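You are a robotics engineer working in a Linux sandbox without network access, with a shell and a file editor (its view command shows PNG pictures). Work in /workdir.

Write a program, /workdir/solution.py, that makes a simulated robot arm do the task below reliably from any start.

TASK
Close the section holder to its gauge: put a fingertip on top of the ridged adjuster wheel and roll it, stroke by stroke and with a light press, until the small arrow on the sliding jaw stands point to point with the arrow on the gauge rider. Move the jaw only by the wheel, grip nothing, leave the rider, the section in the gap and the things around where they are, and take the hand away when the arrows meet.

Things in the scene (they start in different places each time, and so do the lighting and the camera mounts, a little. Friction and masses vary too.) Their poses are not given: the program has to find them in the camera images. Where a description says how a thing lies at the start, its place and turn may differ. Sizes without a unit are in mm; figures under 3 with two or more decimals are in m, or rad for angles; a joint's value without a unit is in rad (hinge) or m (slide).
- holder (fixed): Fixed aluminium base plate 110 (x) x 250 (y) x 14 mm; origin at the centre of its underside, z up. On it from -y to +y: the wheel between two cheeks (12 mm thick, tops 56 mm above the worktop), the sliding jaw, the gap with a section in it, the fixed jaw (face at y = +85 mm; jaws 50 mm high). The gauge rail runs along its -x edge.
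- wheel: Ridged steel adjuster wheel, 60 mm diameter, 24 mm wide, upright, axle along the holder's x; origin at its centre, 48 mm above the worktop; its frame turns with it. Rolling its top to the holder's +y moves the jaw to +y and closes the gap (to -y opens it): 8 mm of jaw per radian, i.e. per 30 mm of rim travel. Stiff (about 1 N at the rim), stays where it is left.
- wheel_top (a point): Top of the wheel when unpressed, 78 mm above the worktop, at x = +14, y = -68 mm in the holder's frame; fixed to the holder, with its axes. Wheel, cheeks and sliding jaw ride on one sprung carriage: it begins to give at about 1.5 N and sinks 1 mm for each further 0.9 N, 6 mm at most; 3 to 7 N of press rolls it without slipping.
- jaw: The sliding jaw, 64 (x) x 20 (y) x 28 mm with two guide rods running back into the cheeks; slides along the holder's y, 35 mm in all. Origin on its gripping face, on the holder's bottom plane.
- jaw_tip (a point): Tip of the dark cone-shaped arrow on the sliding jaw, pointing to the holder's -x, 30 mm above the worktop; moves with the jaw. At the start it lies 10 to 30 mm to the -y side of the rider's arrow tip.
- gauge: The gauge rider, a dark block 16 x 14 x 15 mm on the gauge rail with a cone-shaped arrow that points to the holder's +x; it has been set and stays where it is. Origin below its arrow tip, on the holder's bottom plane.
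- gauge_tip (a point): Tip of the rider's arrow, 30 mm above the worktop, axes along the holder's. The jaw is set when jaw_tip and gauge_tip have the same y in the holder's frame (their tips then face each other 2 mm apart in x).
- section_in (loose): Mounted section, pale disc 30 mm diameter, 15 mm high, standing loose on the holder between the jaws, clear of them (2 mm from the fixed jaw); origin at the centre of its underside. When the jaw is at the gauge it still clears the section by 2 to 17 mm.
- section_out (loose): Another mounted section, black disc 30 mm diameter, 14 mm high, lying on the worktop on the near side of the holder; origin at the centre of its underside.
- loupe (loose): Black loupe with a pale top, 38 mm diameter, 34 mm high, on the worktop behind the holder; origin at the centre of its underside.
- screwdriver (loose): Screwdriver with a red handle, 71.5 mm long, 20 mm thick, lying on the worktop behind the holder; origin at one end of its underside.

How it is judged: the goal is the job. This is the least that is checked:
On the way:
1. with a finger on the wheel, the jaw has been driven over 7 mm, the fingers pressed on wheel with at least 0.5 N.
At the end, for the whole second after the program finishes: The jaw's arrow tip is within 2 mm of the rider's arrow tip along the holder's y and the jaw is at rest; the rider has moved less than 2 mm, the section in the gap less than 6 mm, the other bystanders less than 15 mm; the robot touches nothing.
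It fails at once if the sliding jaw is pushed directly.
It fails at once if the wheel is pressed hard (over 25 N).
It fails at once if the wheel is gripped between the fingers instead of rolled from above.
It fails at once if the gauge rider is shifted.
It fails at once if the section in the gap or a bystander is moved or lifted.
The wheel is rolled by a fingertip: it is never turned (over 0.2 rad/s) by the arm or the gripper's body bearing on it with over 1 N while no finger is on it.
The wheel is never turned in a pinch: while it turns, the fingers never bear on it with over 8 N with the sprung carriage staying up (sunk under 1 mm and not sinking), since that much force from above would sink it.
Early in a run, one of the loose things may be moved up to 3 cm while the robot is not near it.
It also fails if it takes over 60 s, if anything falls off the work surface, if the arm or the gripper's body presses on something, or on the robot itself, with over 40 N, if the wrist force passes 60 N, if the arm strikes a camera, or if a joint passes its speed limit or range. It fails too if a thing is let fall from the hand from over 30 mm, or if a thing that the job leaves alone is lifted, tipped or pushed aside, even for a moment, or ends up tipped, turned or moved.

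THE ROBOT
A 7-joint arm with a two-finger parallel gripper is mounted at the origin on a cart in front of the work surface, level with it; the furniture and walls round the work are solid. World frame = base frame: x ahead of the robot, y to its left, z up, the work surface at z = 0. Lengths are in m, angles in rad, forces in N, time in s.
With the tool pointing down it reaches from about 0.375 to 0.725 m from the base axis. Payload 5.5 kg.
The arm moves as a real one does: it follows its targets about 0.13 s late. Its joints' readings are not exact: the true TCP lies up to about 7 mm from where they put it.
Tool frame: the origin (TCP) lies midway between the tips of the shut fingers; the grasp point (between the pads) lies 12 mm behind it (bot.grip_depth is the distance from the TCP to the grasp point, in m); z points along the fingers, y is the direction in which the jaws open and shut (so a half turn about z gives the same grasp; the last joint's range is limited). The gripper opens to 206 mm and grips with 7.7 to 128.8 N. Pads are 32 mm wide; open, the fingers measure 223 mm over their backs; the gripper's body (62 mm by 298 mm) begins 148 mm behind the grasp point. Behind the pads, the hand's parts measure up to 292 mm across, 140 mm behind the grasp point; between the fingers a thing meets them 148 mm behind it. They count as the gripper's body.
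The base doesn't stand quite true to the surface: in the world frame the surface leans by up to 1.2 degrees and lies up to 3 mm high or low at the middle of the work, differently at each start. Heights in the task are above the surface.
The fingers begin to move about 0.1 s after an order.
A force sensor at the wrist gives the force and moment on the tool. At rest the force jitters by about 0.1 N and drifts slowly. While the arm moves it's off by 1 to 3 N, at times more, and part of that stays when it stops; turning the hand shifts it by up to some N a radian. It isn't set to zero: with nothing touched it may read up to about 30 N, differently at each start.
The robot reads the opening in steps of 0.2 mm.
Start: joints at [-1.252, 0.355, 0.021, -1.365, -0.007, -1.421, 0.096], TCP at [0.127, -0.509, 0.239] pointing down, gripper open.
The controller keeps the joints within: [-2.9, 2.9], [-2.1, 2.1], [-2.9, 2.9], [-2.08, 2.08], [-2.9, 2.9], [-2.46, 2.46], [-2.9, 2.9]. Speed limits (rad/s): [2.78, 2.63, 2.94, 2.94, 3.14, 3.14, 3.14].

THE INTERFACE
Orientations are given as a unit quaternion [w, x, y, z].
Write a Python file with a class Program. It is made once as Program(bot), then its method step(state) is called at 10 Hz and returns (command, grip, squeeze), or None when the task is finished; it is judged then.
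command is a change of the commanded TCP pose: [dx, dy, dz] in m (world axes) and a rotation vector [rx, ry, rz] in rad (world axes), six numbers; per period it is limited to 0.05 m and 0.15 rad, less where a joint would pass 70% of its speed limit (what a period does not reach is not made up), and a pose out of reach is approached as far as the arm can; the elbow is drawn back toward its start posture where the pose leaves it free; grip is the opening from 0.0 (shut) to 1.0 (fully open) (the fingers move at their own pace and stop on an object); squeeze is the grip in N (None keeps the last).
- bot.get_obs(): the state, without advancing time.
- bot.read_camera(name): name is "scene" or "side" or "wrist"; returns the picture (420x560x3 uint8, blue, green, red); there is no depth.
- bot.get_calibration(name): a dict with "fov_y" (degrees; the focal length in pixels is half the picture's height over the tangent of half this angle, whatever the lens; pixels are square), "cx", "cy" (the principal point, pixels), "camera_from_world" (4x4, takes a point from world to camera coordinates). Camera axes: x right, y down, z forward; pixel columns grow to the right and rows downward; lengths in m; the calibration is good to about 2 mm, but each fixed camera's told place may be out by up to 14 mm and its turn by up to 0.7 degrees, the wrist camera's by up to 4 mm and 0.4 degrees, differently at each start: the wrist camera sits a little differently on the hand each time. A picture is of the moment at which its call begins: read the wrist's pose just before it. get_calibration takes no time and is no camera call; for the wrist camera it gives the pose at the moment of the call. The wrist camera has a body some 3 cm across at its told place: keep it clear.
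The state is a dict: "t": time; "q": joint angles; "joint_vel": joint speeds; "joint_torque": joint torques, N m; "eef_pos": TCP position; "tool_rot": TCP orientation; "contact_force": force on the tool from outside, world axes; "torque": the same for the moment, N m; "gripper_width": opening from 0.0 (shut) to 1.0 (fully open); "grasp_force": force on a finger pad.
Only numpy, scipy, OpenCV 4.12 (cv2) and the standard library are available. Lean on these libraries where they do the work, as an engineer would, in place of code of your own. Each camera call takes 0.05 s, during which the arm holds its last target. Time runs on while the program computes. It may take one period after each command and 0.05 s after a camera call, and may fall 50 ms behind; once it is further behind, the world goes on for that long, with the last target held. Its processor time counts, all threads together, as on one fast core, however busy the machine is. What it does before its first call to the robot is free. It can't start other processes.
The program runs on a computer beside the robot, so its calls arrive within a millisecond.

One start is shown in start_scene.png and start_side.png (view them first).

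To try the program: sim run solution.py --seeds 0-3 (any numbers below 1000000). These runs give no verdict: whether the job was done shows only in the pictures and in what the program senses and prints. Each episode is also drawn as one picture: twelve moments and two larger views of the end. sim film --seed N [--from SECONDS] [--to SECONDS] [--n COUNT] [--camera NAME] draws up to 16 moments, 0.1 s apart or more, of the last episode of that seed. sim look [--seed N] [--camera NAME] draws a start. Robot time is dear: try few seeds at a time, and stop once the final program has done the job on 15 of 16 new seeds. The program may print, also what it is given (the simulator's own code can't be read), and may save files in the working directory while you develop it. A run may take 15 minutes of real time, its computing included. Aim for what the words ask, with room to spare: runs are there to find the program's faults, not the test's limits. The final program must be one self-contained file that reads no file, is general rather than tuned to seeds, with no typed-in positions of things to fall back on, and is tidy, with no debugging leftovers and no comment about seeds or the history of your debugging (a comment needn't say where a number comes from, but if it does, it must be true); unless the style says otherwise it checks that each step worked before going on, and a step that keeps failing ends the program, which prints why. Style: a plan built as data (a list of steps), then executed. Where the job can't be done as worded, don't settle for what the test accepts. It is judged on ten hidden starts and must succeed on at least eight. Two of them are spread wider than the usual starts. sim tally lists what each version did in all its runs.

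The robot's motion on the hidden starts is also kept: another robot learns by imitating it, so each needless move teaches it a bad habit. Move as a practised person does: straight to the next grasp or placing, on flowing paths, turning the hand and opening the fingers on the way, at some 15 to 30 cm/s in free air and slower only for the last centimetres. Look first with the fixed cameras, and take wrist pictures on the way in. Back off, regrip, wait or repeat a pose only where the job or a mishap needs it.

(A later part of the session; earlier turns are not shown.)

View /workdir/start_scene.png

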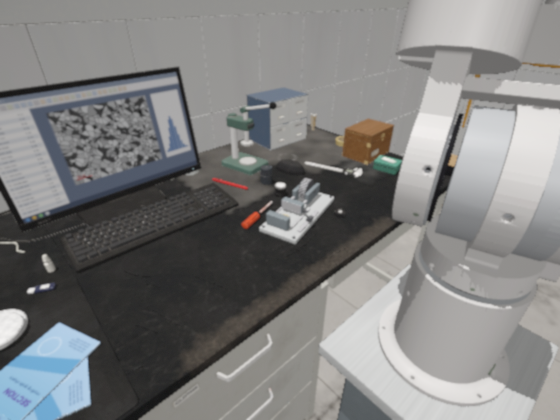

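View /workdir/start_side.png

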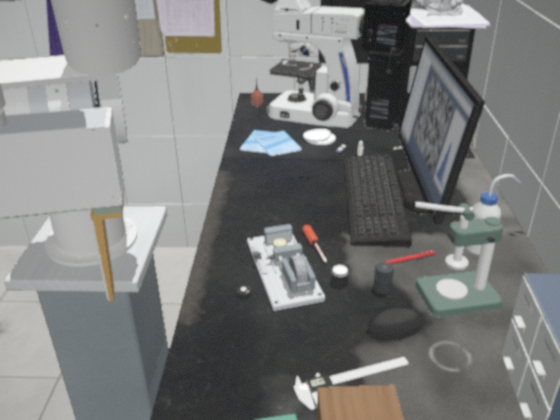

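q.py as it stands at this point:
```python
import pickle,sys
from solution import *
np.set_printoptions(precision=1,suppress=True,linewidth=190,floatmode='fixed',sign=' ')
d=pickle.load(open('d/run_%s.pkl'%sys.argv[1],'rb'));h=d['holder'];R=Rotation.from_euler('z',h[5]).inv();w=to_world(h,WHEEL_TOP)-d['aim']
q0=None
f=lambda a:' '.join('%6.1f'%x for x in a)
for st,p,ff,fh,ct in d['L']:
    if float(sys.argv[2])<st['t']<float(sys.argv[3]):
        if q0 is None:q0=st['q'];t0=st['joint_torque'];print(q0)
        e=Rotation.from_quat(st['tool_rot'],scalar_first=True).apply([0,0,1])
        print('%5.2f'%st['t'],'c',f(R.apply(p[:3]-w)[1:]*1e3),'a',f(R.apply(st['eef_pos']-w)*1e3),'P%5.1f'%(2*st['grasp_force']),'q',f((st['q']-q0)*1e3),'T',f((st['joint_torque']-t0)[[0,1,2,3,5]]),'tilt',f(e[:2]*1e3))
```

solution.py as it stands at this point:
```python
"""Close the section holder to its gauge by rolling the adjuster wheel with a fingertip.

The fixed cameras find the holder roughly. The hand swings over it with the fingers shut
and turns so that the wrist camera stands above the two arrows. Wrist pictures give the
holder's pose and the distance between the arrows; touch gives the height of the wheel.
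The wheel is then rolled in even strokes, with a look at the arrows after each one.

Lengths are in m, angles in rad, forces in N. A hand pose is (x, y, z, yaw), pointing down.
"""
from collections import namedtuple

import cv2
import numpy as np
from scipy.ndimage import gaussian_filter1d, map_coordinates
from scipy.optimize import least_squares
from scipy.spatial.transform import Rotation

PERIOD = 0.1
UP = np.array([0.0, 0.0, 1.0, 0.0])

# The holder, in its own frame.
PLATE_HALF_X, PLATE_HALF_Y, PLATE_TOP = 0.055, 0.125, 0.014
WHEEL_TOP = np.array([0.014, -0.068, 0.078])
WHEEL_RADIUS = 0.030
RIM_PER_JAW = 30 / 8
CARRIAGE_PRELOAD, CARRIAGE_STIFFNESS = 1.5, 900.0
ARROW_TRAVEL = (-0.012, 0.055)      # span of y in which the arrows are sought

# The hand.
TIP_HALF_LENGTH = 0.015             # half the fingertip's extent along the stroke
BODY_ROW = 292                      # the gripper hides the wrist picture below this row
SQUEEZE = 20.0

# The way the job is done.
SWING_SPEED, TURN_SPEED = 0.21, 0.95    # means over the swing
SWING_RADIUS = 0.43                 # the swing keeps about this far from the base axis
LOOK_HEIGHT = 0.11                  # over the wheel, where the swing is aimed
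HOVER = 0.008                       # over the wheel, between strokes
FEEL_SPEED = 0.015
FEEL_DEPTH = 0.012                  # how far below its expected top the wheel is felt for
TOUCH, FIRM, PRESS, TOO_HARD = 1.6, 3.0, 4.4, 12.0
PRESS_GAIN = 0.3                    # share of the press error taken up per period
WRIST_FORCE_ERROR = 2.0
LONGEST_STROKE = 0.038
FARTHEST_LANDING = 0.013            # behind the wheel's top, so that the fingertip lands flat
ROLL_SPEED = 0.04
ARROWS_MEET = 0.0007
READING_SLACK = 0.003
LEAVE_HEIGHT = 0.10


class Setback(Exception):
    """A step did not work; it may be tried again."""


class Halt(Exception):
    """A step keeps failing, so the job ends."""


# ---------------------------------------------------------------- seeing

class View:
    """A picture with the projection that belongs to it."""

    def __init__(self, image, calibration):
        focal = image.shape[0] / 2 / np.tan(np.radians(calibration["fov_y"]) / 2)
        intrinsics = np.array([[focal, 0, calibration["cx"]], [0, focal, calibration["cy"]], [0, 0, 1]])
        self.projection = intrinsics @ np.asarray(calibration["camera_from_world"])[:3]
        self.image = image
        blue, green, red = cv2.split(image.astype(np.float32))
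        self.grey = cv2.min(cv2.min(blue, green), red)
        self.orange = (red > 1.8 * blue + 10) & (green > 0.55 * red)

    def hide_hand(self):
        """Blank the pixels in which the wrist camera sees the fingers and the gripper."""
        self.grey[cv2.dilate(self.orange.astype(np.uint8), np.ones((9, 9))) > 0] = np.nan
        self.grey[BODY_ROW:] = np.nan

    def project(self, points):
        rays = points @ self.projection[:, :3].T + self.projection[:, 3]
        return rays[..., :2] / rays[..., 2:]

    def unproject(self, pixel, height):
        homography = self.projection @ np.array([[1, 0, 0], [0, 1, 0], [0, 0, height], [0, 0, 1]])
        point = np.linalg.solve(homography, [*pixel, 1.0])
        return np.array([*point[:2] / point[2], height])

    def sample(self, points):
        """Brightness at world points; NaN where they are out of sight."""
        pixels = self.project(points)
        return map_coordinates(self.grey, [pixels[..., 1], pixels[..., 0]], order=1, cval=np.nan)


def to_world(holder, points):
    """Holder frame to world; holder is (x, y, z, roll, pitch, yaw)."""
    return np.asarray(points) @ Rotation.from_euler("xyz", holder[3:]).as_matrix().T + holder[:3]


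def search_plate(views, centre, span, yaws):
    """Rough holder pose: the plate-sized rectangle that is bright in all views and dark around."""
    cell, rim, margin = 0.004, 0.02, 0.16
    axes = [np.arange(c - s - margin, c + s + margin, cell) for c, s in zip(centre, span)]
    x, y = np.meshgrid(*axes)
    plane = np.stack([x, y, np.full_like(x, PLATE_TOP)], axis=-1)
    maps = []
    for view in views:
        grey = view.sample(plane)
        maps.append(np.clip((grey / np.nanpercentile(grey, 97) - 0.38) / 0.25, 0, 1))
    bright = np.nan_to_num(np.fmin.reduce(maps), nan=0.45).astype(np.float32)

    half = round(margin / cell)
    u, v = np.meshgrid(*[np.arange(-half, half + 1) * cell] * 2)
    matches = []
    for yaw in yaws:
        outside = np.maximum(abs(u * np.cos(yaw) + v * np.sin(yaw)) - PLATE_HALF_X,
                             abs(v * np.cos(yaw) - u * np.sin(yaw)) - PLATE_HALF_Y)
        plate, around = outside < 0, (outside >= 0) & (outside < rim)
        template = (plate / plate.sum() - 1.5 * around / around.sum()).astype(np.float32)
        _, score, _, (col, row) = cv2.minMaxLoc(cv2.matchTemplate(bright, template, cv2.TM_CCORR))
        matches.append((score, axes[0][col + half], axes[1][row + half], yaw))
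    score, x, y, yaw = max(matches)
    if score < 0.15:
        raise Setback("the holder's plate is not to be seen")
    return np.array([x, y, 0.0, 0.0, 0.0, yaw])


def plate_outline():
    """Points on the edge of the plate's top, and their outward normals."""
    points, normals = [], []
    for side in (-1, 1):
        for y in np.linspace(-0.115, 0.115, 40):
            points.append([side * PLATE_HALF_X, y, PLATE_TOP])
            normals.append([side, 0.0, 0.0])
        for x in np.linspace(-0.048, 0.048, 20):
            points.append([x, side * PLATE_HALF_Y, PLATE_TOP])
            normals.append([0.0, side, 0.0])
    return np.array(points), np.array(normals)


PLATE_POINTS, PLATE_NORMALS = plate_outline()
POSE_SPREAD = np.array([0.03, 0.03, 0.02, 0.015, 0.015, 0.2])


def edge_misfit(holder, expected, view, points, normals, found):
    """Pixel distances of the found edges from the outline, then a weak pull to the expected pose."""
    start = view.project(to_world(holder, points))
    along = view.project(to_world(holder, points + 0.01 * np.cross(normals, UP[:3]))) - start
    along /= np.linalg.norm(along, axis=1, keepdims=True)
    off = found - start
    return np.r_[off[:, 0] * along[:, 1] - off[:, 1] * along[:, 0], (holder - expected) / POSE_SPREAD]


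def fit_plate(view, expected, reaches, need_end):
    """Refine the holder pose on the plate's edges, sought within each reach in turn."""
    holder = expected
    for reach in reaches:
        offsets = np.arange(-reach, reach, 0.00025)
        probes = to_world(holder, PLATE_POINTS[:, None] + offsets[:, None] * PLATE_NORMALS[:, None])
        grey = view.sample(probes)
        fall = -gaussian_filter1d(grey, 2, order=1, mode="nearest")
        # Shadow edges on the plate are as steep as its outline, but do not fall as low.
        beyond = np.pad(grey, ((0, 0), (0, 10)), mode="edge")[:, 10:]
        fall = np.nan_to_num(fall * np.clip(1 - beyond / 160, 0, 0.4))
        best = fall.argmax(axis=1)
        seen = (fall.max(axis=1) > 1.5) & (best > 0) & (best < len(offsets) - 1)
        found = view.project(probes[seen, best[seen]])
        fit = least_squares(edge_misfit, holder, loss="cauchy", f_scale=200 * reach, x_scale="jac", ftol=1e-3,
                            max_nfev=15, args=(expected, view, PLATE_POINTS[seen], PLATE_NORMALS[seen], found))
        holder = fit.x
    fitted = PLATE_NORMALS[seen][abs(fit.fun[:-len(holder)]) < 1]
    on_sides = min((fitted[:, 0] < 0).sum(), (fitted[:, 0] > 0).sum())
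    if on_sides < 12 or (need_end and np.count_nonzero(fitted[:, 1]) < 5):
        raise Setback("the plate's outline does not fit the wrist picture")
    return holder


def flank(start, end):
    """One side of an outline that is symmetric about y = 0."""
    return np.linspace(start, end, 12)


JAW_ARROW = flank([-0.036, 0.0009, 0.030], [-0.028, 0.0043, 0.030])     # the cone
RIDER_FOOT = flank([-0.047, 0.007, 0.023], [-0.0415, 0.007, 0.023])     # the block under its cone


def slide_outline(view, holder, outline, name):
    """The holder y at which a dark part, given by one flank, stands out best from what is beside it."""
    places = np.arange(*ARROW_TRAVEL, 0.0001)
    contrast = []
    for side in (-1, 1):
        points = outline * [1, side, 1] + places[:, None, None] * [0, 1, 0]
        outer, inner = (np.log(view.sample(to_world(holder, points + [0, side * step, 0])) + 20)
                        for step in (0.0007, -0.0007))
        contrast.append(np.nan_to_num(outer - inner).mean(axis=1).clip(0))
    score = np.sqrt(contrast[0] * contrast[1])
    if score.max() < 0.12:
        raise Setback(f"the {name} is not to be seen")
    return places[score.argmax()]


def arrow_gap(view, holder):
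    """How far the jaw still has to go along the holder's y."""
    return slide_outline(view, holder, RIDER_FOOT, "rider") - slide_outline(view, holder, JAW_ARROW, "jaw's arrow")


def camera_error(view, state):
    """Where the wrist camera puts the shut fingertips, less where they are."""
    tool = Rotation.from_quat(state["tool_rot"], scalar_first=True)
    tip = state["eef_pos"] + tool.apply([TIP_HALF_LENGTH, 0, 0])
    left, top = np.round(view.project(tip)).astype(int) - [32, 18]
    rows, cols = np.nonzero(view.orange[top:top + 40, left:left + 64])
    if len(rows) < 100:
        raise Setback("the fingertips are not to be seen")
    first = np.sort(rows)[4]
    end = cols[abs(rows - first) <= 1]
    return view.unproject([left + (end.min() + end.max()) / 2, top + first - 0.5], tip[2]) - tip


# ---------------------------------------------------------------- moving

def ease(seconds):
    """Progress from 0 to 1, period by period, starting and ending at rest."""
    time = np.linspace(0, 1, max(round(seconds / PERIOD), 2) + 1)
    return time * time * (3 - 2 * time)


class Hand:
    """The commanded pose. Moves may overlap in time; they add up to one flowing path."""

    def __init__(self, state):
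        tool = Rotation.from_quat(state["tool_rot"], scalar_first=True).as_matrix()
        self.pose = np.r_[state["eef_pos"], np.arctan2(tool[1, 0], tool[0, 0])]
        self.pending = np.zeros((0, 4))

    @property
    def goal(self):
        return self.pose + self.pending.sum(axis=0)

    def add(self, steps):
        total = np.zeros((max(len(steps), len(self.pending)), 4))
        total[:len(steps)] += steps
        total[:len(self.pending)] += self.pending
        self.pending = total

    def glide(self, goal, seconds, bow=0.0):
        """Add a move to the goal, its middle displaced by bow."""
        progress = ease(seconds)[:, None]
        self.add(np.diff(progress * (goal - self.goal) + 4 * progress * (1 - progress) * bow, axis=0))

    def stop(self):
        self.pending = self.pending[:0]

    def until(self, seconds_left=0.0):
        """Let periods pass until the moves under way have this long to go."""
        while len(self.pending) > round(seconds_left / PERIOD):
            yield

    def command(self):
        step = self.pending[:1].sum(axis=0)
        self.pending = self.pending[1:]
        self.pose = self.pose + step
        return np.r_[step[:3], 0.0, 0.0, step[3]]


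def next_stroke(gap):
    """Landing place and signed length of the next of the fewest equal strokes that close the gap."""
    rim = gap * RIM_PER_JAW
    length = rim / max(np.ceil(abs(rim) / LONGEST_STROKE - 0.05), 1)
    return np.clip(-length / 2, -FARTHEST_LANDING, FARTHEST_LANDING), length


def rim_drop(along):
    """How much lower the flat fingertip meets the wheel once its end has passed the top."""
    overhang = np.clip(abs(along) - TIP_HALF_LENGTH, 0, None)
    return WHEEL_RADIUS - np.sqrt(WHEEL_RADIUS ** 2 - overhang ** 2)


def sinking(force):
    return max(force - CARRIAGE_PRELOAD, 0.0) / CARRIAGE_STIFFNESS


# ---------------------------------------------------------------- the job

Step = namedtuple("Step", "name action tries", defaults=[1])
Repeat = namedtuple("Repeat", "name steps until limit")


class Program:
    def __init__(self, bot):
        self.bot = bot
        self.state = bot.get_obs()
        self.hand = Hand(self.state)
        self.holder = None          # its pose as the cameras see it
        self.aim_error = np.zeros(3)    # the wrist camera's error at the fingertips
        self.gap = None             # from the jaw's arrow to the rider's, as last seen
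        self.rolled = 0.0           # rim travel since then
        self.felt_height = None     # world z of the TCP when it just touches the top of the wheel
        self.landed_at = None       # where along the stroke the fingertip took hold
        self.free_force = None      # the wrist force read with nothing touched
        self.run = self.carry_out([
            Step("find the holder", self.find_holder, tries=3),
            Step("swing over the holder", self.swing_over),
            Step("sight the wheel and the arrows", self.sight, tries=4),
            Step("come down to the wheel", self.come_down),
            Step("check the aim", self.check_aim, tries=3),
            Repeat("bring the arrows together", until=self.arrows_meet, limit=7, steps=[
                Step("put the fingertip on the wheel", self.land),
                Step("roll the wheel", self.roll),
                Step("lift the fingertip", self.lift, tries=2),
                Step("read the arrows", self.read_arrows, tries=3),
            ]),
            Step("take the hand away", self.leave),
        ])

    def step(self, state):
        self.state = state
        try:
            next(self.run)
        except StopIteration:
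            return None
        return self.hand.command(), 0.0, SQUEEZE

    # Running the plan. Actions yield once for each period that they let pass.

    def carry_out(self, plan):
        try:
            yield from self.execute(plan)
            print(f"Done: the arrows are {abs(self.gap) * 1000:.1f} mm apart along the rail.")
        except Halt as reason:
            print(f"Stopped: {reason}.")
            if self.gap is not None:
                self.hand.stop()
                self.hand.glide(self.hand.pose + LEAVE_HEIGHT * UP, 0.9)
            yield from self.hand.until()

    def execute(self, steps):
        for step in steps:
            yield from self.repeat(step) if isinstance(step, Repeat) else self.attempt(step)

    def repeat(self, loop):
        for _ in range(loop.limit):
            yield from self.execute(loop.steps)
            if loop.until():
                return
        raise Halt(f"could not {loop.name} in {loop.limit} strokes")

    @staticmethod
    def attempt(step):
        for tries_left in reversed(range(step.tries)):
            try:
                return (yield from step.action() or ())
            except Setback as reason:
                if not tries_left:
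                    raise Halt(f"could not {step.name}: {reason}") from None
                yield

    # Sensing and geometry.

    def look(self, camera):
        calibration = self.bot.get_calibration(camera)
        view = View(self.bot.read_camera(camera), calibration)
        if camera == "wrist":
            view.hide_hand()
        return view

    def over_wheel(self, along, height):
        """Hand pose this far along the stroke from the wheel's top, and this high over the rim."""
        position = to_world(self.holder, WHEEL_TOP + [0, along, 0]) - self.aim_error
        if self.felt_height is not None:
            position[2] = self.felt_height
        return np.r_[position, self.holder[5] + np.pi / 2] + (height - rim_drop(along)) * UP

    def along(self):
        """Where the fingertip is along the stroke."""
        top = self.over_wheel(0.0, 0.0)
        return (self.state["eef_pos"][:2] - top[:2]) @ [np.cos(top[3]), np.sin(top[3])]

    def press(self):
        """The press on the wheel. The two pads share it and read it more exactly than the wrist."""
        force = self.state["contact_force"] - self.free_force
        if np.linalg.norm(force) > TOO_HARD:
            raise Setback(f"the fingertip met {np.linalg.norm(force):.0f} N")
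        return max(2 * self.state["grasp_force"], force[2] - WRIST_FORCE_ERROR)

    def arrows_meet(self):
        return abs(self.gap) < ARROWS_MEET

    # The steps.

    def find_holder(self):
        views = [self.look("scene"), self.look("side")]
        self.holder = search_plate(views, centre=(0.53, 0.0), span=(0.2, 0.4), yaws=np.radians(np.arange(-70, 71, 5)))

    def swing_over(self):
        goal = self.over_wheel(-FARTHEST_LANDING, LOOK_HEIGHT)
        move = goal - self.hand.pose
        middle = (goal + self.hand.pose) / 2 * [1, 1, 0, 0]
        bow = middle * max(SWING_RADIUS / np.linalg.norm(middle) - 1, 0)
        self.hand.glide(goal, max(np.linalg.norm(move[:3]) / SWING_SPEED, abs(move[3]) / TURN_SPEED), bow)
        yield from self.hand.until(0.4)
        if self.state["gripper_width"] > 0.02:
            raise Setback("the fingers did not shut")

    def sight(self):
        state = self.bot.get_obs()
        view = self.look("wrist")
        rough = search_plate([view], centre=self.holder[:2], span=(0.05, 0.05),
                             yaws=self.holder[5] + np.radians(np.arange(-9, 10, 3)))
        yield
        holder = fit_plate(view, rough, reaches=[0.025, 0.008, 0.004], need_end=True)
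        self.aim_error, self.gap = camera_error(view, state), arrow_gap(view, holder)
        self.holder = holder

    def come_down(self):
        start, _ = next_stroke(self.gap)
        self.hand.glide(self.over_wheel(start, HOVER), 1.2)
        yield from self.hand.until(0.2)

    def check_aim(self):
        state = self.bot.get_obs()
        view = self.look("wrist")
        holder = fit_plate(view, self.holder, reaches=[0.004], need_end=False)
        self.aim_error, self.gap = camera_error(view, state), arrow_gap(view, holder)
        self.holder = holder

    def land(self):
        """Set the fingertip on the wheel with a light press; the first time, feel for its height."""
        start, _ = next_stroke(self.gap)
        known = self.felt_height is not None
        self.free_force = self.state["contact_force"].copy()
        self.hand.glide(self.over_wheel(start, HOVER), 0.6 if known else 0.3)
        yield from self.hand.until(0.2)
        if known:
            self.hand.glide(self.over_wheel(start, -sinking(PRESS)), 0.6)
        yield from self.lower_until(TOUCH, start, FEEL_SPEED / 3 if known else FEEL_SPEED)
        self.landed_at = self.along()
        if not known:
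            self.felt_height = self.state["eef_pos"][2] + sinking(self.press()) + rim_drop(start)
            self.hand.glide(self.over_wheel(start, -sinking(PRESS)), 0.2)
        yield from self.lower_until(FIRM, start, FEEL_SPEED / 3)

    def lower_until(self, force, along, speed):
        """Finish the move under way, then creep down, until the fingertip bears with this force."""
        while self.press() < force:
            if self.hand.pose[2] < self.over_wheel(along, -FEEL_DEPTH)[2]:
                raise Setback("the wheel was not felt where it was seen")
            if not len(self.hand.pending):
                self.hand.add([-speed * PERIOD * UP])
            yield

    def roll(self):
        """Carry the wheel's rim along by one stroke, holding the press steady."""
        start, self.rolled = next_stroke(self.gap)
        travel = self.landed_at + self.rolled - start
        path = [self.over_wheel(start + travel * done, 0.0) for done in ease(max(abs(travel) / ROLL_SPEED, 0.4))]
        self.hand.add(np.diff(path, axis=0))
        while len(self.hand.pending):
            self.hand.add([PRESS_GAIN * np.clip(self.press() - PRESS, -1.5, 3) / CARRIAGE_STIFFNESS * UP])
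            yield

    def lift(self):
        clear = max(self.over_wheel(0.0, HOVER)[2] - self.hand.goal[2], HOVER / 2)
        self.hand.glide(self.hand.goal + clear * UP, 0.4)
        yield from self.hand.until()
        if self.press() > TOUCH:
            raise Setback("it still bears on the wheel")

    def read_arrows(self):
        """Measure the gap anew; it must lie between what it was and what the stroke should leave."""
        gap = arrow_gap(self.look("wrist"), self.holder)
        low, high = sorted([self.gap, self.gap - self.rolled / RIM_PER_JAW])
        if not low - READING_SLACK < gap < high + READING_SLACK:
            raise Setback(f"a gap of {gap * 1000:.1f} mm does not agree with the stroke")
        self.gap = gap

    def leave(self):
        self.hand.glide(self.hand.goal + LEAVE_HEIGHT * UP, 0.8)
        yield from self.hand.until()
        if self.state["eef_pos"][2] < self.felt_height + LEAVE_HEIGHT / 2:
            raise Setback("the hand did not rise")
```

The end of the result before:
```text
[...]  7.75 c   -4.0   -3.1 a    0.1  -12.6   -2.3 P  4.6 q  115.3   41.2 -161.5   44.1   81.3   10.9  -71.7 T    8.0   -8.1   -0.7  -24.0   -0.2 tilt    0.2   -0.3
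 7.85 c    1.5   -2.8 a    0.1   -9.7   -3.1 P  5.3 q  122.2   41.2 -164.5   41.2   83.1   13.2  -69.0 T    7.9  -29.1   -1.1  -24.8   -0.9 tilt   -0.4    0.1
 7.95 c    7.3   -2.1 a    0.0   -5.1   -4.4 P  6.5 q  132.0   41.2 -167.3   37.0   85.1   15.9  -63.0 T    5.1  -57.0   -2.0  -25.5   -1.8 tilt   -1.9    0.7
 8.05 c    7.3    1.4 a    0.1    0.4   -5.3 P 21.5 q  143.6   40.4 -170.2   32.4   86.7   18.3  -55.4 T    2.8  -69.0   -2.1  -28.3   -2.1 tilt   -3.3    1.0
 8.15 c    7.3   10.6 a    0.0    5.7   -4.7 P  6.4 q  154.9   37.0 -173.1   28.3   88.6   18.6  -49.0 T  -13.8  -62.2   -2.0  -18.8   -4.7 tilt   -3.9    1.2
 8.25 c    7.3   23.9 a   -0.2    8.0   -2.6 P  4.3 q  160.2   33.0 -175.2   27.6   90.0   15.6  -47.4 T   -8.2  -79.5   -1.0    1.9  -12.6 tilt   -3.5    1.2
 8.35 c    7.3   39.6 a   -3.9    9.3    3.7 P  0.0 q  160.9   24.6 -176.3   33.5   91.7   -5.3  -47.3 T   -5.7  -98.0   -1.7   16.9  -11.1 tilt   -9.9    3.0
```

```bash
cd /workdir; cat > k.py <<'E'
import pickle,glob
from solution import *
S=[l[0] for f in glob.glob('d/run_*.pkl') for l in pickle.load(open(f,'rb'))['L']]
q=np.array([s['q'] for s in S]);p=np.array([s['eef_pos'] for s in S]);z=Rotation.from_quat([s['tool_rot'] for s in S],scalar_first=True).apply([0,0,1])
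E=lambda a,v:Rotation.from_euler(a,v)
R2=E('z',q[:,0])*E('y',q[:,1]);R4=R2*E('z',q[:,2])*E('y',-q[:,3])
A=np.stack([np.tile([0,0,1.],(len(q),1)),R2.apply([0,0,1]),R4.apply([0,0,1]),z],-1).reshape(-1,4)
x,*_=np.linalg.lstsq(A,p.ravel(),rcond=None);print(x,np.std(A@x-p.ravel()))
E
python3 k.py
```

```text
[1.02253444 0.51880426 0.35915558 1.2213092 ] 0.023934512905917804
```

```bash
cd /workdir; cat >> k.py <<'E'
import itertools
for s1,s3,s5 in itertools.product([1,-1],repeat=3):
    R1=E('z',s1*q[:,0]);R2=R1*E('y',q[:,1]);R3=R2*E('z',s3*q[:,2]);R4=R3*E('y',-q[:,3]);R5=R4*E('z',s5*q[:,4]);R6=R5*E('y',-q[:,5])
    e=np.abs(R6.apply([0,0,1])-z).max()
    A=np.stack([np.tile([0,0,1.],(len(q),1)),R2.apply([0,0,1]),R4.apply([0,0,1]),z,R1.apply([0,1,0]),R3.apply([1,0,0]),R4.apply([1,0,0]),R5.apply([0,1,0])],-1)
    for n in (4,8):
        B=A[...,:n].reshape(-1,n);x,*_=np.linalg.lstsq(B,p.ravel(),rcond=None);print(s1,s3,s5,round(e,4),x.round(3),np.std(B@x-p.ravel()).round(5))
E
python3 k.py
```

```text
[1.02253444 0.51880426 0.35915558 1.2213092 ] 0.023934512905917804
1 1 1 0.0 [1.023 0.519 0.359 1.221] 0.02393
1 1 1 0.0 [ 0.395  0.453  0.366  0.527  0.089  0.002  0.002 -0.136] 0.00195
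1 1 -1 0.2661 [1.023 0.519 0.359 1.221] 0.02393
1 1 -1 0.2661 [ 0.758  0.448  0.365  0.883  0.081  0.007 -0.007 -0.128] 0.00519
1 -1 1 0.2232 [0.227 0.825 0.229 0.769] 0.06307
1 -1 1 0.2232 [-3.166  0.886  0.342 -2.568 -0.226 -0.164 -0.016  0.261] 0.05706
1 -1 -1 0.011 [0.227 0.825 0.229 0.769] 0.06307
1 -1 -1 0.011 [-3.727  0.884  0.345 -3.125 -0.223 -0.169  0.     0.259] 0.05676
-1 1 1 0.0071 [-14.127   1.806  -0.377 -12.402] 0.20048
-1 1 1 0.0071 [-2.19   0.247 -0.352 -0.232  0.534 -0.391 -1.781 -0.635] 0.12628
-1 1 -1 0.2232 [-14.127   1.806  -0.377 -12.402] 0.20048
-1 1 -1 0.2232 [-1.996  0.236 -0.361 -0.058  0.525 -0.374 -1.823 -0.626] 0.12746
-1 -1 1 0.2675 [-28.126   0.424   0.208 -27.95 ] 0.21121
-1 -1 1 0.2675 [-6.394 -0.472 -0.293 -5.407 -0.519 -0.035 -1.635  0.356] 0.15293
-1 -1 -1 0.0111 [-28.126   0.424   0.208 -27.95 ] 0.21121
-1 -1 -1 0.0111 [-6.543 -0.457 -0.289 -5.537 -0.54  -0.05  -1.609  0.376] 0.1524
```

```bash
cd /workdir; cat >> k.py <<'E'
print()
R1=E('z',q[:,0]);R2=R1*E('y',q[:,1]);R3=R2*E('z',q[:,2]);R4=R3*E('y',-q[:,3]);R5=R4*E('z',q[:,4]);R6=R5*E('y',-q[:,5])
T={'h':np.tile([0,0,1.],(len(q),1)),'up':R2.apply([0,0,1]),'fore':R4.apply([0,0,1]),'tool':z,'1x':R1.apply([1,0,0]),'1y':R1.apply([0,1,0]),'3x':R3.apply([1,0,0]),'3y':R3.apply([0,1,0]),'4x':R4.apply([1,0,0]),'5y':R5.apply([0,1,0]),'6x':R6.apply([1,0,0])}
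B=np.stack(list(T.values()),-1).reshape(-1,len(T));x,*_=np.linalg.lstsq(B,p.ravel(),rcond=None);print(dict(zip(T,x.round(3).tolist())),np.std(B@x-p.ravel()))
E
python3 k.py | tail -1
```

```text
{'h': 0.333, 'up': 0.458, 'fore': 0.365, 'tool': 0.469, '1x': -0.0, '1y': 0.1, '3x': -0.0, '3y': -0.083, '4x': 0.0, '5y': -0.064, '6x': 0.0} 1.1141819329504807e-15
```

```bash
cd /workdir; python3 - <<'E'
s=open('solution.py').read()
def rep(a,b):
    global s
    assert s.count(a)==1,a
    s=s.replace(a,b)
rep("Lengths are in m, angles in rad, forces in N. A hand pose is (x, y, z, yaw), pointing down.","Lengths are in m, angles in rad, forces in N. A hand pose is (x, y, z, lean about x,\nlean about y, yaw); without lean the fingers point straight down.")
rep("UP = np.array([0.0, 0.0, 1.0, 0.0])","UP = np.array([0.0, 0.0, 1.0, 0.0, 0.0, 0.0])")
rep("SQUEEZE = 20.0\n","WRIST_LENGTH = 0.469                # from the TCP to the wrist's bending joint\nSQUEEZE = 20.0\n")
rep("ROLL_SPEED = 0.04\n","ROLL_SPEED = 0.035\nWRIST_OUTWARD = 0.12                # least outward travel of the wrist per length of stroke\n")
rep("class Hand:",'''def orientation(pose):
    return Rotation.from_rotvec([pose[3], pose[4], 0.0]) * Rotation.from_euler("z", pose[5])


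class Hand:''')
rep('''state["eef_pos"], np.arctan2(tool[1, 0], tool[0, 0])]
        self.pending = np.zeros((0, 4))''','''state["eef_pos"], 0.0, 0.0, np.arctan2(tool[1, 0], tool[0, 0])]
        self.pending = np.zeros((0, 6))''')
rep("len(self.pending)), 4))","len(self.pending)), 6))")
rep('''        self.pose = self.pose + step
        return np.r_[step[:3], 0.0, 0.0, step[3]]''','''        turn = orientation(self.pose + step) * orientation(self.pose).inv()
        self.pose = self.pose + step
        return np.r_[step[:3], turn.as_rotvec()]''')
rep('''def sinking(''','''def lean_rate(place, direction):
    """Lean of the hand, about x and y, per length of a stroke in this direction.

    The shoulder sticks when it has to reverse, and the fingertip then sags by some mm.
    Leaning keeps the wrist moving away from the base, so that the shoulder goes on
    turning the way it did while the hand came down.
    """
    outward = place[:2] / np.linalg.norm(place[:2])
    shortfall = max(WRIST_OUTWARD - direction @ outward, 0.0)
    return shortfall / WRIST_LENGTH * np.array([-outward[1], outward[0]])


def sinking(''')
rep('''        return np.r_[position, self.holder[5] + np.pi / 2] + (height - rim_drop(along)) * UP
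''','''        lean = along * lean_rate(position, self.closing_direction())
        return np.r_[position, lean, self.holder[5] + np.pi / 2] + (height - rim_drop(along)) * UP
''')
rep('''        top = self.over_wheel(0.0, 0.0)
        return (self.state["eef_pos"][:2] - top[:2]) @ [np.cos(top[3]), np.sin(top[3])]
''','''        return (self.state["eef_pos"][:2] - self.over_wheel(0.0, 0.0)[:2]) @ self.closing_direction()
''')
rep('''    def over_wheel(''','''    def closing_direction(self):
        return np.array([-np.sin(self.holder[5]), np.cos(self.holder[5])])

    def over_wheel(''')
rep("* [1, 1, 0, 0]","* [1, 1, 0, 0, 0, 0]")
rep("abs(move[3])","abs(move[5])")
open('solution.py','w').write(s)
E
cat solution.py dbg.py > dev.py; sim run dev.py --seeds 1-4;  python3 q.py 14950 4.2 10.4; python3 q.py 47039 4.6 8.4
```

```text
seed 1: ran (11.15 s)
  peaks (forces smoothed over 0.04 s; joint_speed as a share of its limit): {'wrist_N': 6.93, 'joint_speed': 0.26}
  printed:
    Done: the arrows are 0.1 mm apart along the rail.
    id 14950 looks 11 gaps [16.  15.9  8.1  0.1] press 3.3-5.4 pose [478.5  -3.3  -1.7  -0.2   0.3  21. ] refit [0.1 0.1 0.5] aim [-1.1 -2.5] felt-seen 1.0
seed 2: ran (12.1 s)
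  peaks (forces smoothed over 0.04 s; joint_speed as a share of its limit): {'wrist_N': 7.74, 'joint_speed': 0.22}
  printed:
    Done: the arrows are 0.5 mm apart along the rail.
    id 3867 looks 11 gaps [21.  21.  14.2  7.2  0.5] press 3.5-5.5 pose [466.1   3.2  -5.4   0.8   0.  -18.5] refit [-0.1 -0.2 -1.1] aim [ 1.3 -2.5] felt-seen 4.8
seed 3: ran (15.95 s)
  peaks (forces smoothed over 0.04 s; joint_speed as a share of its limit): {'wrist_N': 7.0, 'joint_speed': 0.28}
  printed:
    Done: the arrows are 0.0 mm apart along the rail.
    id 47039 looks 11 gaps [29.2 29.5 20.2  9.7  0.7  0. ] press 3.0-5.5 pose [ 492.4 -102.7   -2.8    0.6   -0.4    4.1] refit [-0.1 -0.4 -0.6] aim [0.8 0.1] felt-seen 2.0
seed 4: ran (10.75 s)
  peaks (forces smoothed over 0.04 s; joint_speed as a share of its limit): {'wrist_N': 6.31, 'joint_speed': 0.26}
  printed:
    Done: the arrows are 0.2 mm apart along the rail.
    id 117005 looks 11 gaps [19.  18.6  9.7 -0.2] press 3.7-5.6 pose [493.4 -58.2  -3.3   0.1   0.1   0.5] refit [-0.6  0.2 -1.5] aim [1.1 1.4] felt-seen 6.2
seed 1 drawn, picture: /workdir/pics/film_33_1.png
seed 2 drawn, picture: /workdir/pics/film_33_2.png
seed 3 drawn, picture: /workdir/pics/film_33_3.png
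seed 4 drawn, picture: /workdir/pics/film_33_4.png
4 run
[-0.3  0.4  0.3 -1.7 -0.1 -1.0 -1.9]
 4.25 c  -14.0    9.6 a   -1.6  -13.9   25.4 P  0.0 q    0.0    0.0    0.0    0.0    0.0    0.0    0.0 T    0.0    0.0    0.0    0.0    0.0 tilt   14.5   -2.0
 4.40 c  -13.4    7.9 a   -1.3  -14.3   14.7 P  0.0 q   13.9   16.4  -17.5   -8.1    0.0   24.5   -3.5 T    2.2   -7.7   -0.4   -0.4    0.5 tilt   13.5   -2.7
 4.50 c  -13.0    8.0 a    0.1  -15.3   11.4 P  0.0 q   21.7   22.0  -27.0   -9.8   -0.0   35.7   -6.4 T    4.8   -2.0   -4.6   -2.6   -0.6 tilt   16.6   -4.2
 4.60 c  -13.0    6.5 a   -0.2  -16.0    9.5 P  0.0 q   31.1   25.8  -39.0  -10.4    1.4   41.7   -9.8 T    1.0   -4.4   -0.6   -0.2   -0.5 tilt   17.0   -6.4
 4.70 c  -13.0    5.0 a   -1.2  -14.5    8.3 P  0.0 q   40.4   27.7  -50.8  -10.4    8.1   43.5  -13.7 T   -0.2    7.1   -0.1    5.8    0.3 tilt   15.6   -4.8
 4.80 c  -13.0    3.5 a   -1.6  -13.5    7.0 P  0.0 q   48.9   30.3  -61.6  -10.4   13.2   46.6  -17.6 T   -0.1    9.5   -1.2   12.1    0.0 tilt   14.9   -4.0
 4.90 c  -13.0    2.0 a   -2.2  -12.9    4.9 P  0.0 q   56.8   34.2  -72.0  -10.3   17.8   50.0  -21.5 T    0.3    4.8   -1.4   18.2    0.1 tilt   13.5   -3.3
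 5.00 c  -13.0    0.5 a   -2.0  -12.8    3.3 P  0.0 q   64.3   38.5  -82.1   -8.6   22.0   53.5  -25.2 T    0.6    1.9   -1.2   16.9    0.1 tilt   13.5   -2.8
 5.10 c  -13.0   -1.0 a   -1.0  -13.2    2.2 P  0.0 q   71.5   42.4  -91.9   -6.0   25.9   57.1  -28.9 T    0.7    2.0   -1.3   14.5   -0.1 tilt   15.0   -2.5
 5.20 c  -13.0   -2.5 a   -0.4  -13.4    1.0 P  0.0 q   78.4   45.9 -101.2   -4.2   29.7   60.7  -32.5 T    0.6    2.7   -1.5   14.4   -0.0 tilt   16.0   -2.4
 5.30 c  -13.0   -2.3 a   -0.3  -13.4   -0.4 P  2.7 q   85.2   49.4 -110.3   -3.2   33.3   64.0  -35.9 T    0.6    3.7   -1.4   14.9    0.3 tilt   16.1   -2.4
 5.40 c  -11.7   -2.5 a   -0.4  -13.4   -1.7 P  3.5 q   91.6   52.6 -118.9   -2.3   36.9   66.9  -39.4 T    0.2   -0.8   -1.1   16.3   -0.2 tilt   16.0   -2.4
 5.50 c   -8.4   -2.7 a   -0.3  -13.4   -2.0 P  3.8 q   97.7   54.8 -127.0   -0.1   40.5   67.5  -42.5 T    3.3    1.6   -0.4   15.4   -0.7 tilt   15.9   -2.5
 5.60 c   -3.7   -2.9 a    0.2  -12.9   -2.0 P  3.8 q  104.6   56.5 -134.5    2.5   43.9   67.5  -43.7 T    8.1    4.6    2.0   16.7   -4.3 tilt   16.2   -2.6
 5.70 c    1.7   -3.0 a    1.6  -10.6   -2.2 P  3.9 q  113.8   58.6 -140.8    5.4   47.6   66.7  -43.7 T    8.4    4.5    2.0   16.9   -9.8 tilt   15.9   -1.8
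 5.80 c    7.1   -3.2 a    1.6   -5.6   -2.3 P  3.9 q  125.5   61.0 -145.7    9.2   51.3   59.3  -39.0 T    5.6    3.5    0.1   15.0   -9.6 tilt    9.5   -0.7
 5.90 c   11.8   -3.3 a    1.6    0.2   -2.4 P  4.0 q  138.4   63.5 -150.2   13.1   54.8   50.9  -32.6 T    2.5    2.9   -1.1   13.8   -9.8 tilt    2.1    0.4
 6.00 c   15.1   -3.4 a    1.5    5.9   -2.6 P  4.1 q  151.4   65.9 -154.7   16.5   58.0   43.3  -26.1 T   -0.2    2.8   -1.9   13.2  -10.3 tilt   -4.9    1.1
 6.10 c   16.4   -3.5 a    1.5   10.8   -2.8 P  4.2 q  163.2   68.0 -159.3   19.4   61.2   37.0  -20.6 T   -2.8    2.9   -2.8   12.4  -10.9 tilt  -10.7    1.7
 6.20 c   16.4   -1.6 a    1.5   14.3   -2.8 P  4.3 q  172.8   69.9 -164.3   22.0   64.2   32.4  -17.4 T   -5.5    3.0   -3.8   11.5  -11.3 tilt  -14.8    2.0
 6.30 c   16.4    2.7 a    1.3   16.0   -2.8 P  4.0 q  179.5   71.3 -169.7   24.3   67.2   29.6  -16.8 T   -5.7   -3.0   -4.2   12.8  -12.4 tilt  -17.1    2.2
 6.40 c   16.4    7.0 a    0.0   16.5   -1.6 P  3.1 q  183.6   71.4 -175.2   27.8   70.2   23.6  -16.8 T   -2.3  -25.4   -3.1   15.7  -12.1 tilt  -20.1    2.1
 6.50 c   16.4    9.0 a   -1.7   16.6    0.3 P  1.4 q  186.5   71.4 -180.4   33.7   73.3   13.4  -19.9 T    0.3  -68.3   -2.4   15.9  -10.9 tilt  -24.7    2.1
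 6.60 c   14.2    9.0 a   -2.4   16.6    3.3 P  0.0 q  189.3   69.8 -185.2   40.4   76.2    3.2  -23.0 T    1.9  -72.9   -2.5   14.3   -9.6 tilt  -26.9    2.1
 6.75 c    8.8    9.0 a   -0.5   15.6    8.1 P  0.0 q  193.4   64.6 -191.0   46.7   79.2   -2.3  -27.1 T   -3.2  -53.9   -3.9   11.8   -9.6 tilt  -21.2    1.7
 6.85 c    1.7    9.0 a   -0.9   14.5    9.0 P  0.0 q  194.1   63.3 -195.2   47.2   81.3   -2.3  -33.2 T  -13.0  -57.7   -6.6   13.5   -4.4 tilt  -19.6    1.7
 6.95 c   -5.4    9.0 a   -2.1   11.7    9.2 P  0.0 q  194.0   63.2 -202.2   47.2   83.4   -0.2  -43.7 T  -44.4  -61.0   -4.1   12.3    1.5 tilt  -17.7    0.7
 7.05 c  -10.8    8.2 a   -0.1    5.5    9.4 P  0.0 q  190.4   63.2 -209.7   47.2   85.7   11.5  -57.1 T  -46.9  -61.8   -3.6   10.3   -0.3 tilt   -6.3   -0.1
 7.15 c  -13.0    6.1 a    0.6   -2.5    9.6 P  0.0 q  182.4   63.2 -216.9   47.2   87.9   22.4  -70.8 T  -35.6  -55.2   -2.5    6.8    0.0 tilt    4.3   -1.1
 7.25 c  -13.0    3.4 a    1.1   -9.9    9.9 P  0.0 q  174.9   63.2 -223.4   47.2   90.0   32.4  -82.0 T  -25.6  -32.3   -0.8    0.1    0.0 tilt   14.1   -2.2
 7.35 c  -13.0    0.7 a    2.4  -14.4   10.0 P  0.0 q  171.9   63.2 -228.6   46.9   92.1   41.0  -88.6 T  -24.6    8.1   -0.7   -7.4   -0.1 tilt   22.3   -2.9
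 7.45 c  -13.0   -1.4 a    2.3  -15.9    8.3 P  0.0 q  172.0   65.3 -232.6   44.3   94.1   48.3  -91.7 T   -6.3   17.7   -3.0   -6.2    0.0 tilt   24.8   -2.9
 7.55 c  -13.0   -2.2 a    0.3  -16.2    4.1 P  0.0 q  172.3   71.0 -236.4   40.1   95.9   54.8  -93.6 T    6.9    2.5   -3.1   -2.4    0.0 tilt   21.3   -2.6
 7.65 c  -13.0   -2.7 a   -1.1  -15.7    0.3 P  2.7 q  175.2   77.0 -240.4   37.4   97.7   59.8  -95.3 T    4.0   -8.9   -2.5   -0.9   -0.3 tilt   17.5   -2.4
 7.75 c  -11.8   -3.1 a   -1.0  -14.9   -1.5 P  3.3 q  179.5   80.4 -244.1   37.0   99.1   62.4  -96.9 T    1.0   -5.6   -2.1   -2.1    0.1 tilt   16.2   -2.6
 7.85 c   -8.7   -3.2 a   -1.0  -14.0   -2.2 P  4.0 q  183.6   81.9 -247.5   37.0  100.8   63.2  -98.1 T    2.4    0.8   -1.4    0.1    0.4 tilt   15.4   -2.5
 7.95 c   -4.2   -3.2 a   -0.9  -12.5   -2.7 P  4.4 q  188.2   83.0 -250.4   37.0  102.5   63.2  -98.1 T    5.9    3.2   -0.5    5.3   -1.9 tilt   14.2   -2.3
 8.05 c    0.8   -3.0 a   -0.4  -10.0   -3.4 P  5.0 q  194.4   84.5 -252.6   37.0  103.9   63.2  -95.9 T    7.3    2.1    0.8   14.4   -8.8 tilt   12.7   -2.0
 8.15 c    5.9   -2.7 a   -0.4   -5.4   -4.0 P  5.4 q  202.6   86.0 -253.9   37.8  105.6   58.8  -89.7 T    4.7    0.9   -1.1   17.3   -9.7 tilt    7.5   -0.9
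 8.25 c   10.4   -2.4 a   -0.3   -0.2   -3.9 P  5.2 q  212.0   87.2 -254.7   40.4  106.9   51.0  -82.6 T    2.9    0.8   -1.4   15.6   -8.8 tilt    1.2   -0.1
 8.35 c   13.5   -2.3 a   -0.3    4.8   -3.6 P  4.9 q  221.4   88.2 -255.8   43.1  108.1   43.1  -75.2 T    1.3    1.1   -1.2   15.4   -8.5 tilt   -5.0    0.5
 8.45 c   14.7   -2.2 a   -0.3    9.4   -3.2 P  4.6 q  230.0   89.1 -256.8   45.7  109.5   35.8  -68.3 T   -1.4    1.3   -1.9   16.8   -9.0 tilt  -10.6    1.1
 8.55 c   14.7   -0.4 a   -0.2   12.8   -2.6 P  4.1 q  236.8   90.0 -258.2   49.0  110.8   29.1  -63.4 T   -3.9    0.8   -2.6   15.3   -8.1 tilt  -14.9    1.5
 8.65 c   14.7    3.4 a    0.0   14.3   -2.0 P  3.5 q  240.9   90.6 -260.2   51.6  112.1   25.3  -61.5 T   -3.5   -5.0   -2.4   16.7   -9.0 tilt  -16.8    1.6
 8.75 c   14.7    7.3 a   -0.1   14.6   -1.0 P  2.5 q  242.6   90.6 -262.3   54.9  113.5   20.8  -61.5 T   -0.8  -32.5   -2.5   17.8  -10.7 tilt  -18.0    1.8
 8.85 c   14.7    9.0 a   -0.4   14.7    0.8 P  0.0 q  243.6   90.6 -264.0   60.5  114.8   12.6  -61.5 T    0.5  -74.8   -3.6   15.2  -10.7 tilt  -20.7    2.1
 8.95 c   14.7   13.3 a   -1.0   14.9    3.8 P  0.0 q  244.6   88.3 -265.8   66.0  115.9    2.8  -61.5 T    1.1  -73.5   -4.0   13.8   -9.7 tilt  -22.6    2.2
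 9.10 c   14.7   24.6 a   -0.3   14.3    8.6 P  0.0 q  246.3   82.0 -268.3   70.7  116.9   -4.7  -63.3 T    0.2  -66.8   -3.0   17.6  -10.9 tilt  -19.3    1.7
 9.20 c   14.7   40.6 a   -1.5   14.9   12.8 P  0.0 q  247.2   77.0 -269.3   75.3  117.6  -16.3  -64.2 T   -0.3  -87.9   -3.2   27.6  -11.7 tilt  -21.2    1.8
 9.30 c   14.7   59.0 a   -2.2   15.2   22.5 P  0.0 q  247.6   66.6 -269.8   88.8  118.1  -41.9  -64.8 T   -0.9  -90.1   -2.4   29.3  -11.6 tilt  -22.9    1.7
 9.40 c   14.7   77.4 a   -1.2   14.7   38.1 P  0.0 q  247.6   50.8 -269.8  111.8  118.3  -78.5  -65.0 T   -5.4  -73.8    1.4   24.0  -11.6 tilt  -20.7    1.5
 9.50 c   14.7   93.4 a   -0.4   14.1   56.6 P  0.0 q  247.6   33.0 -269.8  139.9  118.3 -121.7  -65.0 T  -12.6  -61.1    8.5   21.0  -11.2 tilt  -18.1    1.0
 9.60 c   14.7  104.7 a    0.1   13.8   75.3 P  0.0 q  247.6   16.5 -269.8  169.9  118.3 -166.3  -65.0 T  -20.4  -51.7   16.9   17.6  -10.6 tilt  -16.2    0.6
 9.70 c   14.7  109.0 a    0.5   13.4   92.1 P  0.0 q  247.6    3.1 -269.8  198.4  118.3 -206.3  -65.0 T  -26.3  -44.7   24.3   12.4   -9.9 tilt  -14.2    0.3
 9.80 c   14.7  109.0 a    1.2   13.3  104.5 P  0.0 q  247.6   -6.0 -269.4  220.6  118.3 -235.6  -65.0 T  -32.5  -36.3   28.4    4.6   -8.9 tilt  -12.2    0.2
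[-0.4  0.5  0.2 -1.7 -0.1 -1.0 -1.8]
 4.70 c  -13.0    0.4 a   -1.4  -12.9    3.4 P  0.0 q    0.0    0.0    0.0    0.0    0.0    0.0    0.0 T    0.0    0.0    0.0    0.0    0.0 tilt   11.4   -4.5
 4.80 c  -13.0   -1.1 a   -0.5  -13.2    2.2 P  0.0 q    6.6    3.6   -9.2    2.4    3.8    3.5   -3.6 T    0.2   -0.3   -0.0   -1.6   -0.0 tilt   12.8   -4.7
 4.90 c  -13.0   -1.2 a   -0.2  -13.3    0.9 P  2.5 q   12.9    7.1  -18.0    3.7    7.5    6.9   -7.1 T    0.2   -0.0   -0.1   -1.2    0.0 tilt   13.3   -4.8
 5.00 c  -13.0   -1.3 a   -0.2  -13.3   -0.4 P  2.8 q   19.0   10.2  -26.4    4.7   11.1    9.8  -10.5 T   -0.2   -3.1   -0.1    0.1   -0.4 tilt   13.3   -4.8
 5.10 c  -12.0   -1.7 a   -0.1  -13.3   -0.9 P  3.2 q   24.7   12.4  -34.2    6.7   14.8   10.7  -13.9 T   -0.1   -1.8   -0.3   -0.6   -0.2 tilt   13.3   -4.8
 5.20 c   -9.2   -2.1 a   -0.1  -13.3   -0.8 P  3.2 q   30.1   13.9  -41.7    9.0   18.5   10.7  -17.0 T    2.4    1.9    0.3   -0.6   -0.3 tilt   13.4   -4.9
 5.30 c   -5.1   -2.4 a    0.0  -13.0   -1.1 P  3.4 q   36.4   15.7  -48.9   11.1   21.5   10.7  -18.4 T    6.6    2.6    2.6    0.5   -2.2 tilt   13.0   -5.2
 5.40 c   -0.1   -2.6 a    0.9  -10.9   -1.5 P  3.8 q   44.6   18.1  -55.1   13.5   25.0   10.7  -18.4 T    7.6    1.0    3.2    1.4   -7.2 tilt   12.6   -4.6
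 5.50 c    5.3   -2.7 a    1.8   -7.0   -2.0 P  4.1 q   55.1   20.7  -60.1   16.6   28.4    7.6  -15.1 T    6.0   -0.3    2.1    0.6   -9.2 tilt   10.0   -3.0
 5.60 c   10.7   -2.8 a    1.7   -1.6   -2.1 P  4.2 q   67.1   23.1  -64.4   20.4   31.8    0.4   -9.1 T    3.6   -0.1    0.7   -1.4   -9.6 tilt    4.3   -0.8
 5.70 c   15.7   -2.8 a    1.7    4.1   -2.1 P  4.3 q   79.7   25.3  -68.5   24.1   34.9   -6.8   -2.3 T    1.8    0.3    0.1   -2.4  -10.1 tilt   -1.6    1.1
 5.80 c   19.7   -3.2 a    1.6    9.6   -2.2 P  4.4 q   92.2   27.3  -72.6   27.3   37.8  -13.4    4.6 T    0.3    0.6   -0.5   -3.2  -10.8 tilt   -7.1    2.8
 5.90 c   22.5   -3.8 a    1.6   14.7   -2.2 P  4.5 q  103.9   29.2  -76.7   30.2   40.7  -19.1   10.9 T   -1.4    1.8   -1.3   -4.4  -11.2 tilt  -11.9    4.2
 6.00 c   23.6   -4.0 a    1.5   18.9   -2.5 P  4.6 q  114.2   31.2  -81.0   32.4   43.5  -23.2   15.9 T   -3.3    2.1   -2.1   -5.1  -11.5 tilt  -16.0    5.4
 6.10 c   23.6   -1.8 a    0.7   22.0   -3.1 P  5.0 q  122.5   33.3  -85.6   33.7   46.2  -26.3   18.7 T   -5.2   -0.7   -2.3   -3.4  -10.8 tilt  -20.1    6.3
 6.20 c   23.6    3.0 a    0.4   23.3   -3.4 P  4.2 q  128.2   34.8  -90.5   35.2   48.9  -27.7   19.0 T   -5.1   -7.8   -2.4   -1.6  -12.4 tilt  -21.8    6.8
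 6.30 c   23.6    7.8 a   -0.6   23.6   -2.2 P  3.2 q  131.6   34.9  -95.2   38.9   51.6  -33.6   19.0 T   -2.3  -35.1   -1.6    0.4  -12.1 tilt  -24.3    7.2
 6.40 c   23.6   10.0 a   -1.9   23.7   -0.0 P  1.4 q  133.9   34.8  -99.4   45.3   54.5  -44.2   16.2 T    0.0  -79.7   -1.4    0.0  -11.0 tilt  -28.6    8.3
 6.50 c   20.8   10.0 a   -2.3   23.4    3.9 P  0.0 q  136.3   32.0 -103.3   52.5   57.1  -55.2   13.4 T    1.6  -74.6   -1.4   -1.8   -9.7 tilt  -29.7    8.4
 6.65 c   14.1   10.0 a   -0.1   22.6    9.3 P  0.0 q  139.5   25.7 -108.3   58.9   59.9  -61.1    9.4 T   -4.7  -55.0   -2.8   -4.6   -9.5 tilt  -23.5    6.8
 6.75 c    5.3   10.0 a   -0.6   21.3   10.1 P  0.0 q  139.7   24.4 -112.2   59.2   61.8  -61.1    2.5 T  -27.6  -61.6   -5.2   -4.4   -4.0 tilt  -22.2    6.4
 6.85 c   -3.5   10.0 a   -1.3   17.9   10.4 P  0.0 q  138.3   24.4 -118.6   59.2   64.1  -58.3  -10.0 T  -54.3  -67.7   -4.0   -8.4    1.4 tilt  -19.7    5.1
 6.95 c  -10.3    9.1 a    0.8    9.3   10.6 P  0.0 q  129.8   24.3 -125.9   59.2   66.2  -45.8  -26.2 T  -46.6  -68.8   -2.7  -13.7   -0.2 tilt   -7.9    1.8
 7.05 c  -13.0    7.1 a    1.5   -1.2   11.1 P  0.0 q  117.1   23.8 -133.0   59.2   68.4  -34.4  -42.8 T  -32.9  -62.2   -0.5  -20.7    0.0 tilt    3.2   -1.8
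 7.15 c  -13.0    4.4 a    1.5  -10.0   11.0 P  0.0 q  106.5   23.7 -139.2   58.0   70.6  -24.0  -56.1 T  -22.2  -44.0    1.1  -22.7   -0.1 tilt   11.9   -4.7
 7.25 c  -13.0    1.7 a    1.1  -14.2   10.1 P  0.0 q  102.2   23.7 -143.9   54.6   72.7  -15.3  -63.8 T  -22.1   -6.5    0.8  -19.9   -0.0 tilt   16.7   -6.2
 7.35 c  -13.0   -0.4 a    0.9  -15.3    8.5 P  0.0 q  102.2   24.8 -147.2   50.9   74.6   -8.1  -67.1 T   -6.7   15.5   -1.9  -18.9    0.1 tilt   19.1   -6.5
 7.45 c  -13.0   -1.3 a    0.1  -16.1    5.2 P  0.0 q  102.5   29.6 -150.5   48.3   76.2   -1.6  -68.9 T    6.1    3.0   -1.9  -18.9   -0.1 tilt   18.0   -6.1
 7.55 c  -13.0   -1.8 a   -0.6  -15.8    1.6 P  0.0 q  105.1   35.4 -154.1   46.4   77.8    3.3  -70.4 T    3.3  -10.3   -1.3  -18.0   -0.2 tilt   15.3   -5.4
 7.65 c  -12.0   -2.2 a   -0.6  -15.0   -0.4 P  3.0 q  108.9   39.1 -157.3   46.0   79.1    6.0  -71.8 T    0.5   -9.2   -1.0  -18.7   -0.2 tilt   13.8   -5.2
 7.75 c   -9.3   -2.6 a   -0.6  -14.1   -1.2 P  3.3 q  112.6   40.7 -160.2   46.0   80.6    6.9  -72.8 T    1.8   -2.5   -0.4  -17.2    0.0 tilt   13.1   -5.1
 7.85 c   -5.2   -2.7 a   -0.6  -12.7   -1.7 P  3.9 q  116.6   41.8 -162.7   46.0   82.2    7.0  -72.9 T    4.9    1.0    0.0  -13.5   -1.3 tilt   12.1   -4.6
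 7.95 c   -0.4   -2.7 a   -0.3  -10.4   -2.4 P  4.5 q  122.1   43.3 -164.7   46.0   83.4    7.0  -71.2 T    6.4   -0.2    1.2   -6.5   -6.0 tilt   10.6   -4.0
 8.05 c    5.0   -2.4 a   -0.2   -6.5   -3.3 P  5.2 q  129.6   45.0 -166.0   46.1   84.6    5.1  -64.9 T    5.7   -1.6    1.0    2.2  -10.3 tilt    7.3   -2.7
 8.15 c   10.3   -2.1 a   -0.1   -1.2   -3.3 P  5.2 q  138.6   46.4 -166.4   48.7   86.1   -1.8  -57.7 T    3.1   -1.8   -0.9   -1.2   -9.5 tilt    2.0   -0.4
 8.25 c   15.2   -2.0 a   -0.1    4.1   -3.0 P  5.0 q  148.1   47.5 -167.1   51.7   86.9   -9.4  -49.6 T    2.5   -1.6   -0.2   -1.3   -9.0 tilt   -3.5    1.2
 8.35 c   19.2   -2.1 a   -0.1    9.4   -2.7 P  4.8 q  157.7   48.4 -167.8   54.1   87.9  -16.3  -41.3 T    1.2   -1.2   -0.2    0.2   -9.5 tilt   -8.7    2.8
```

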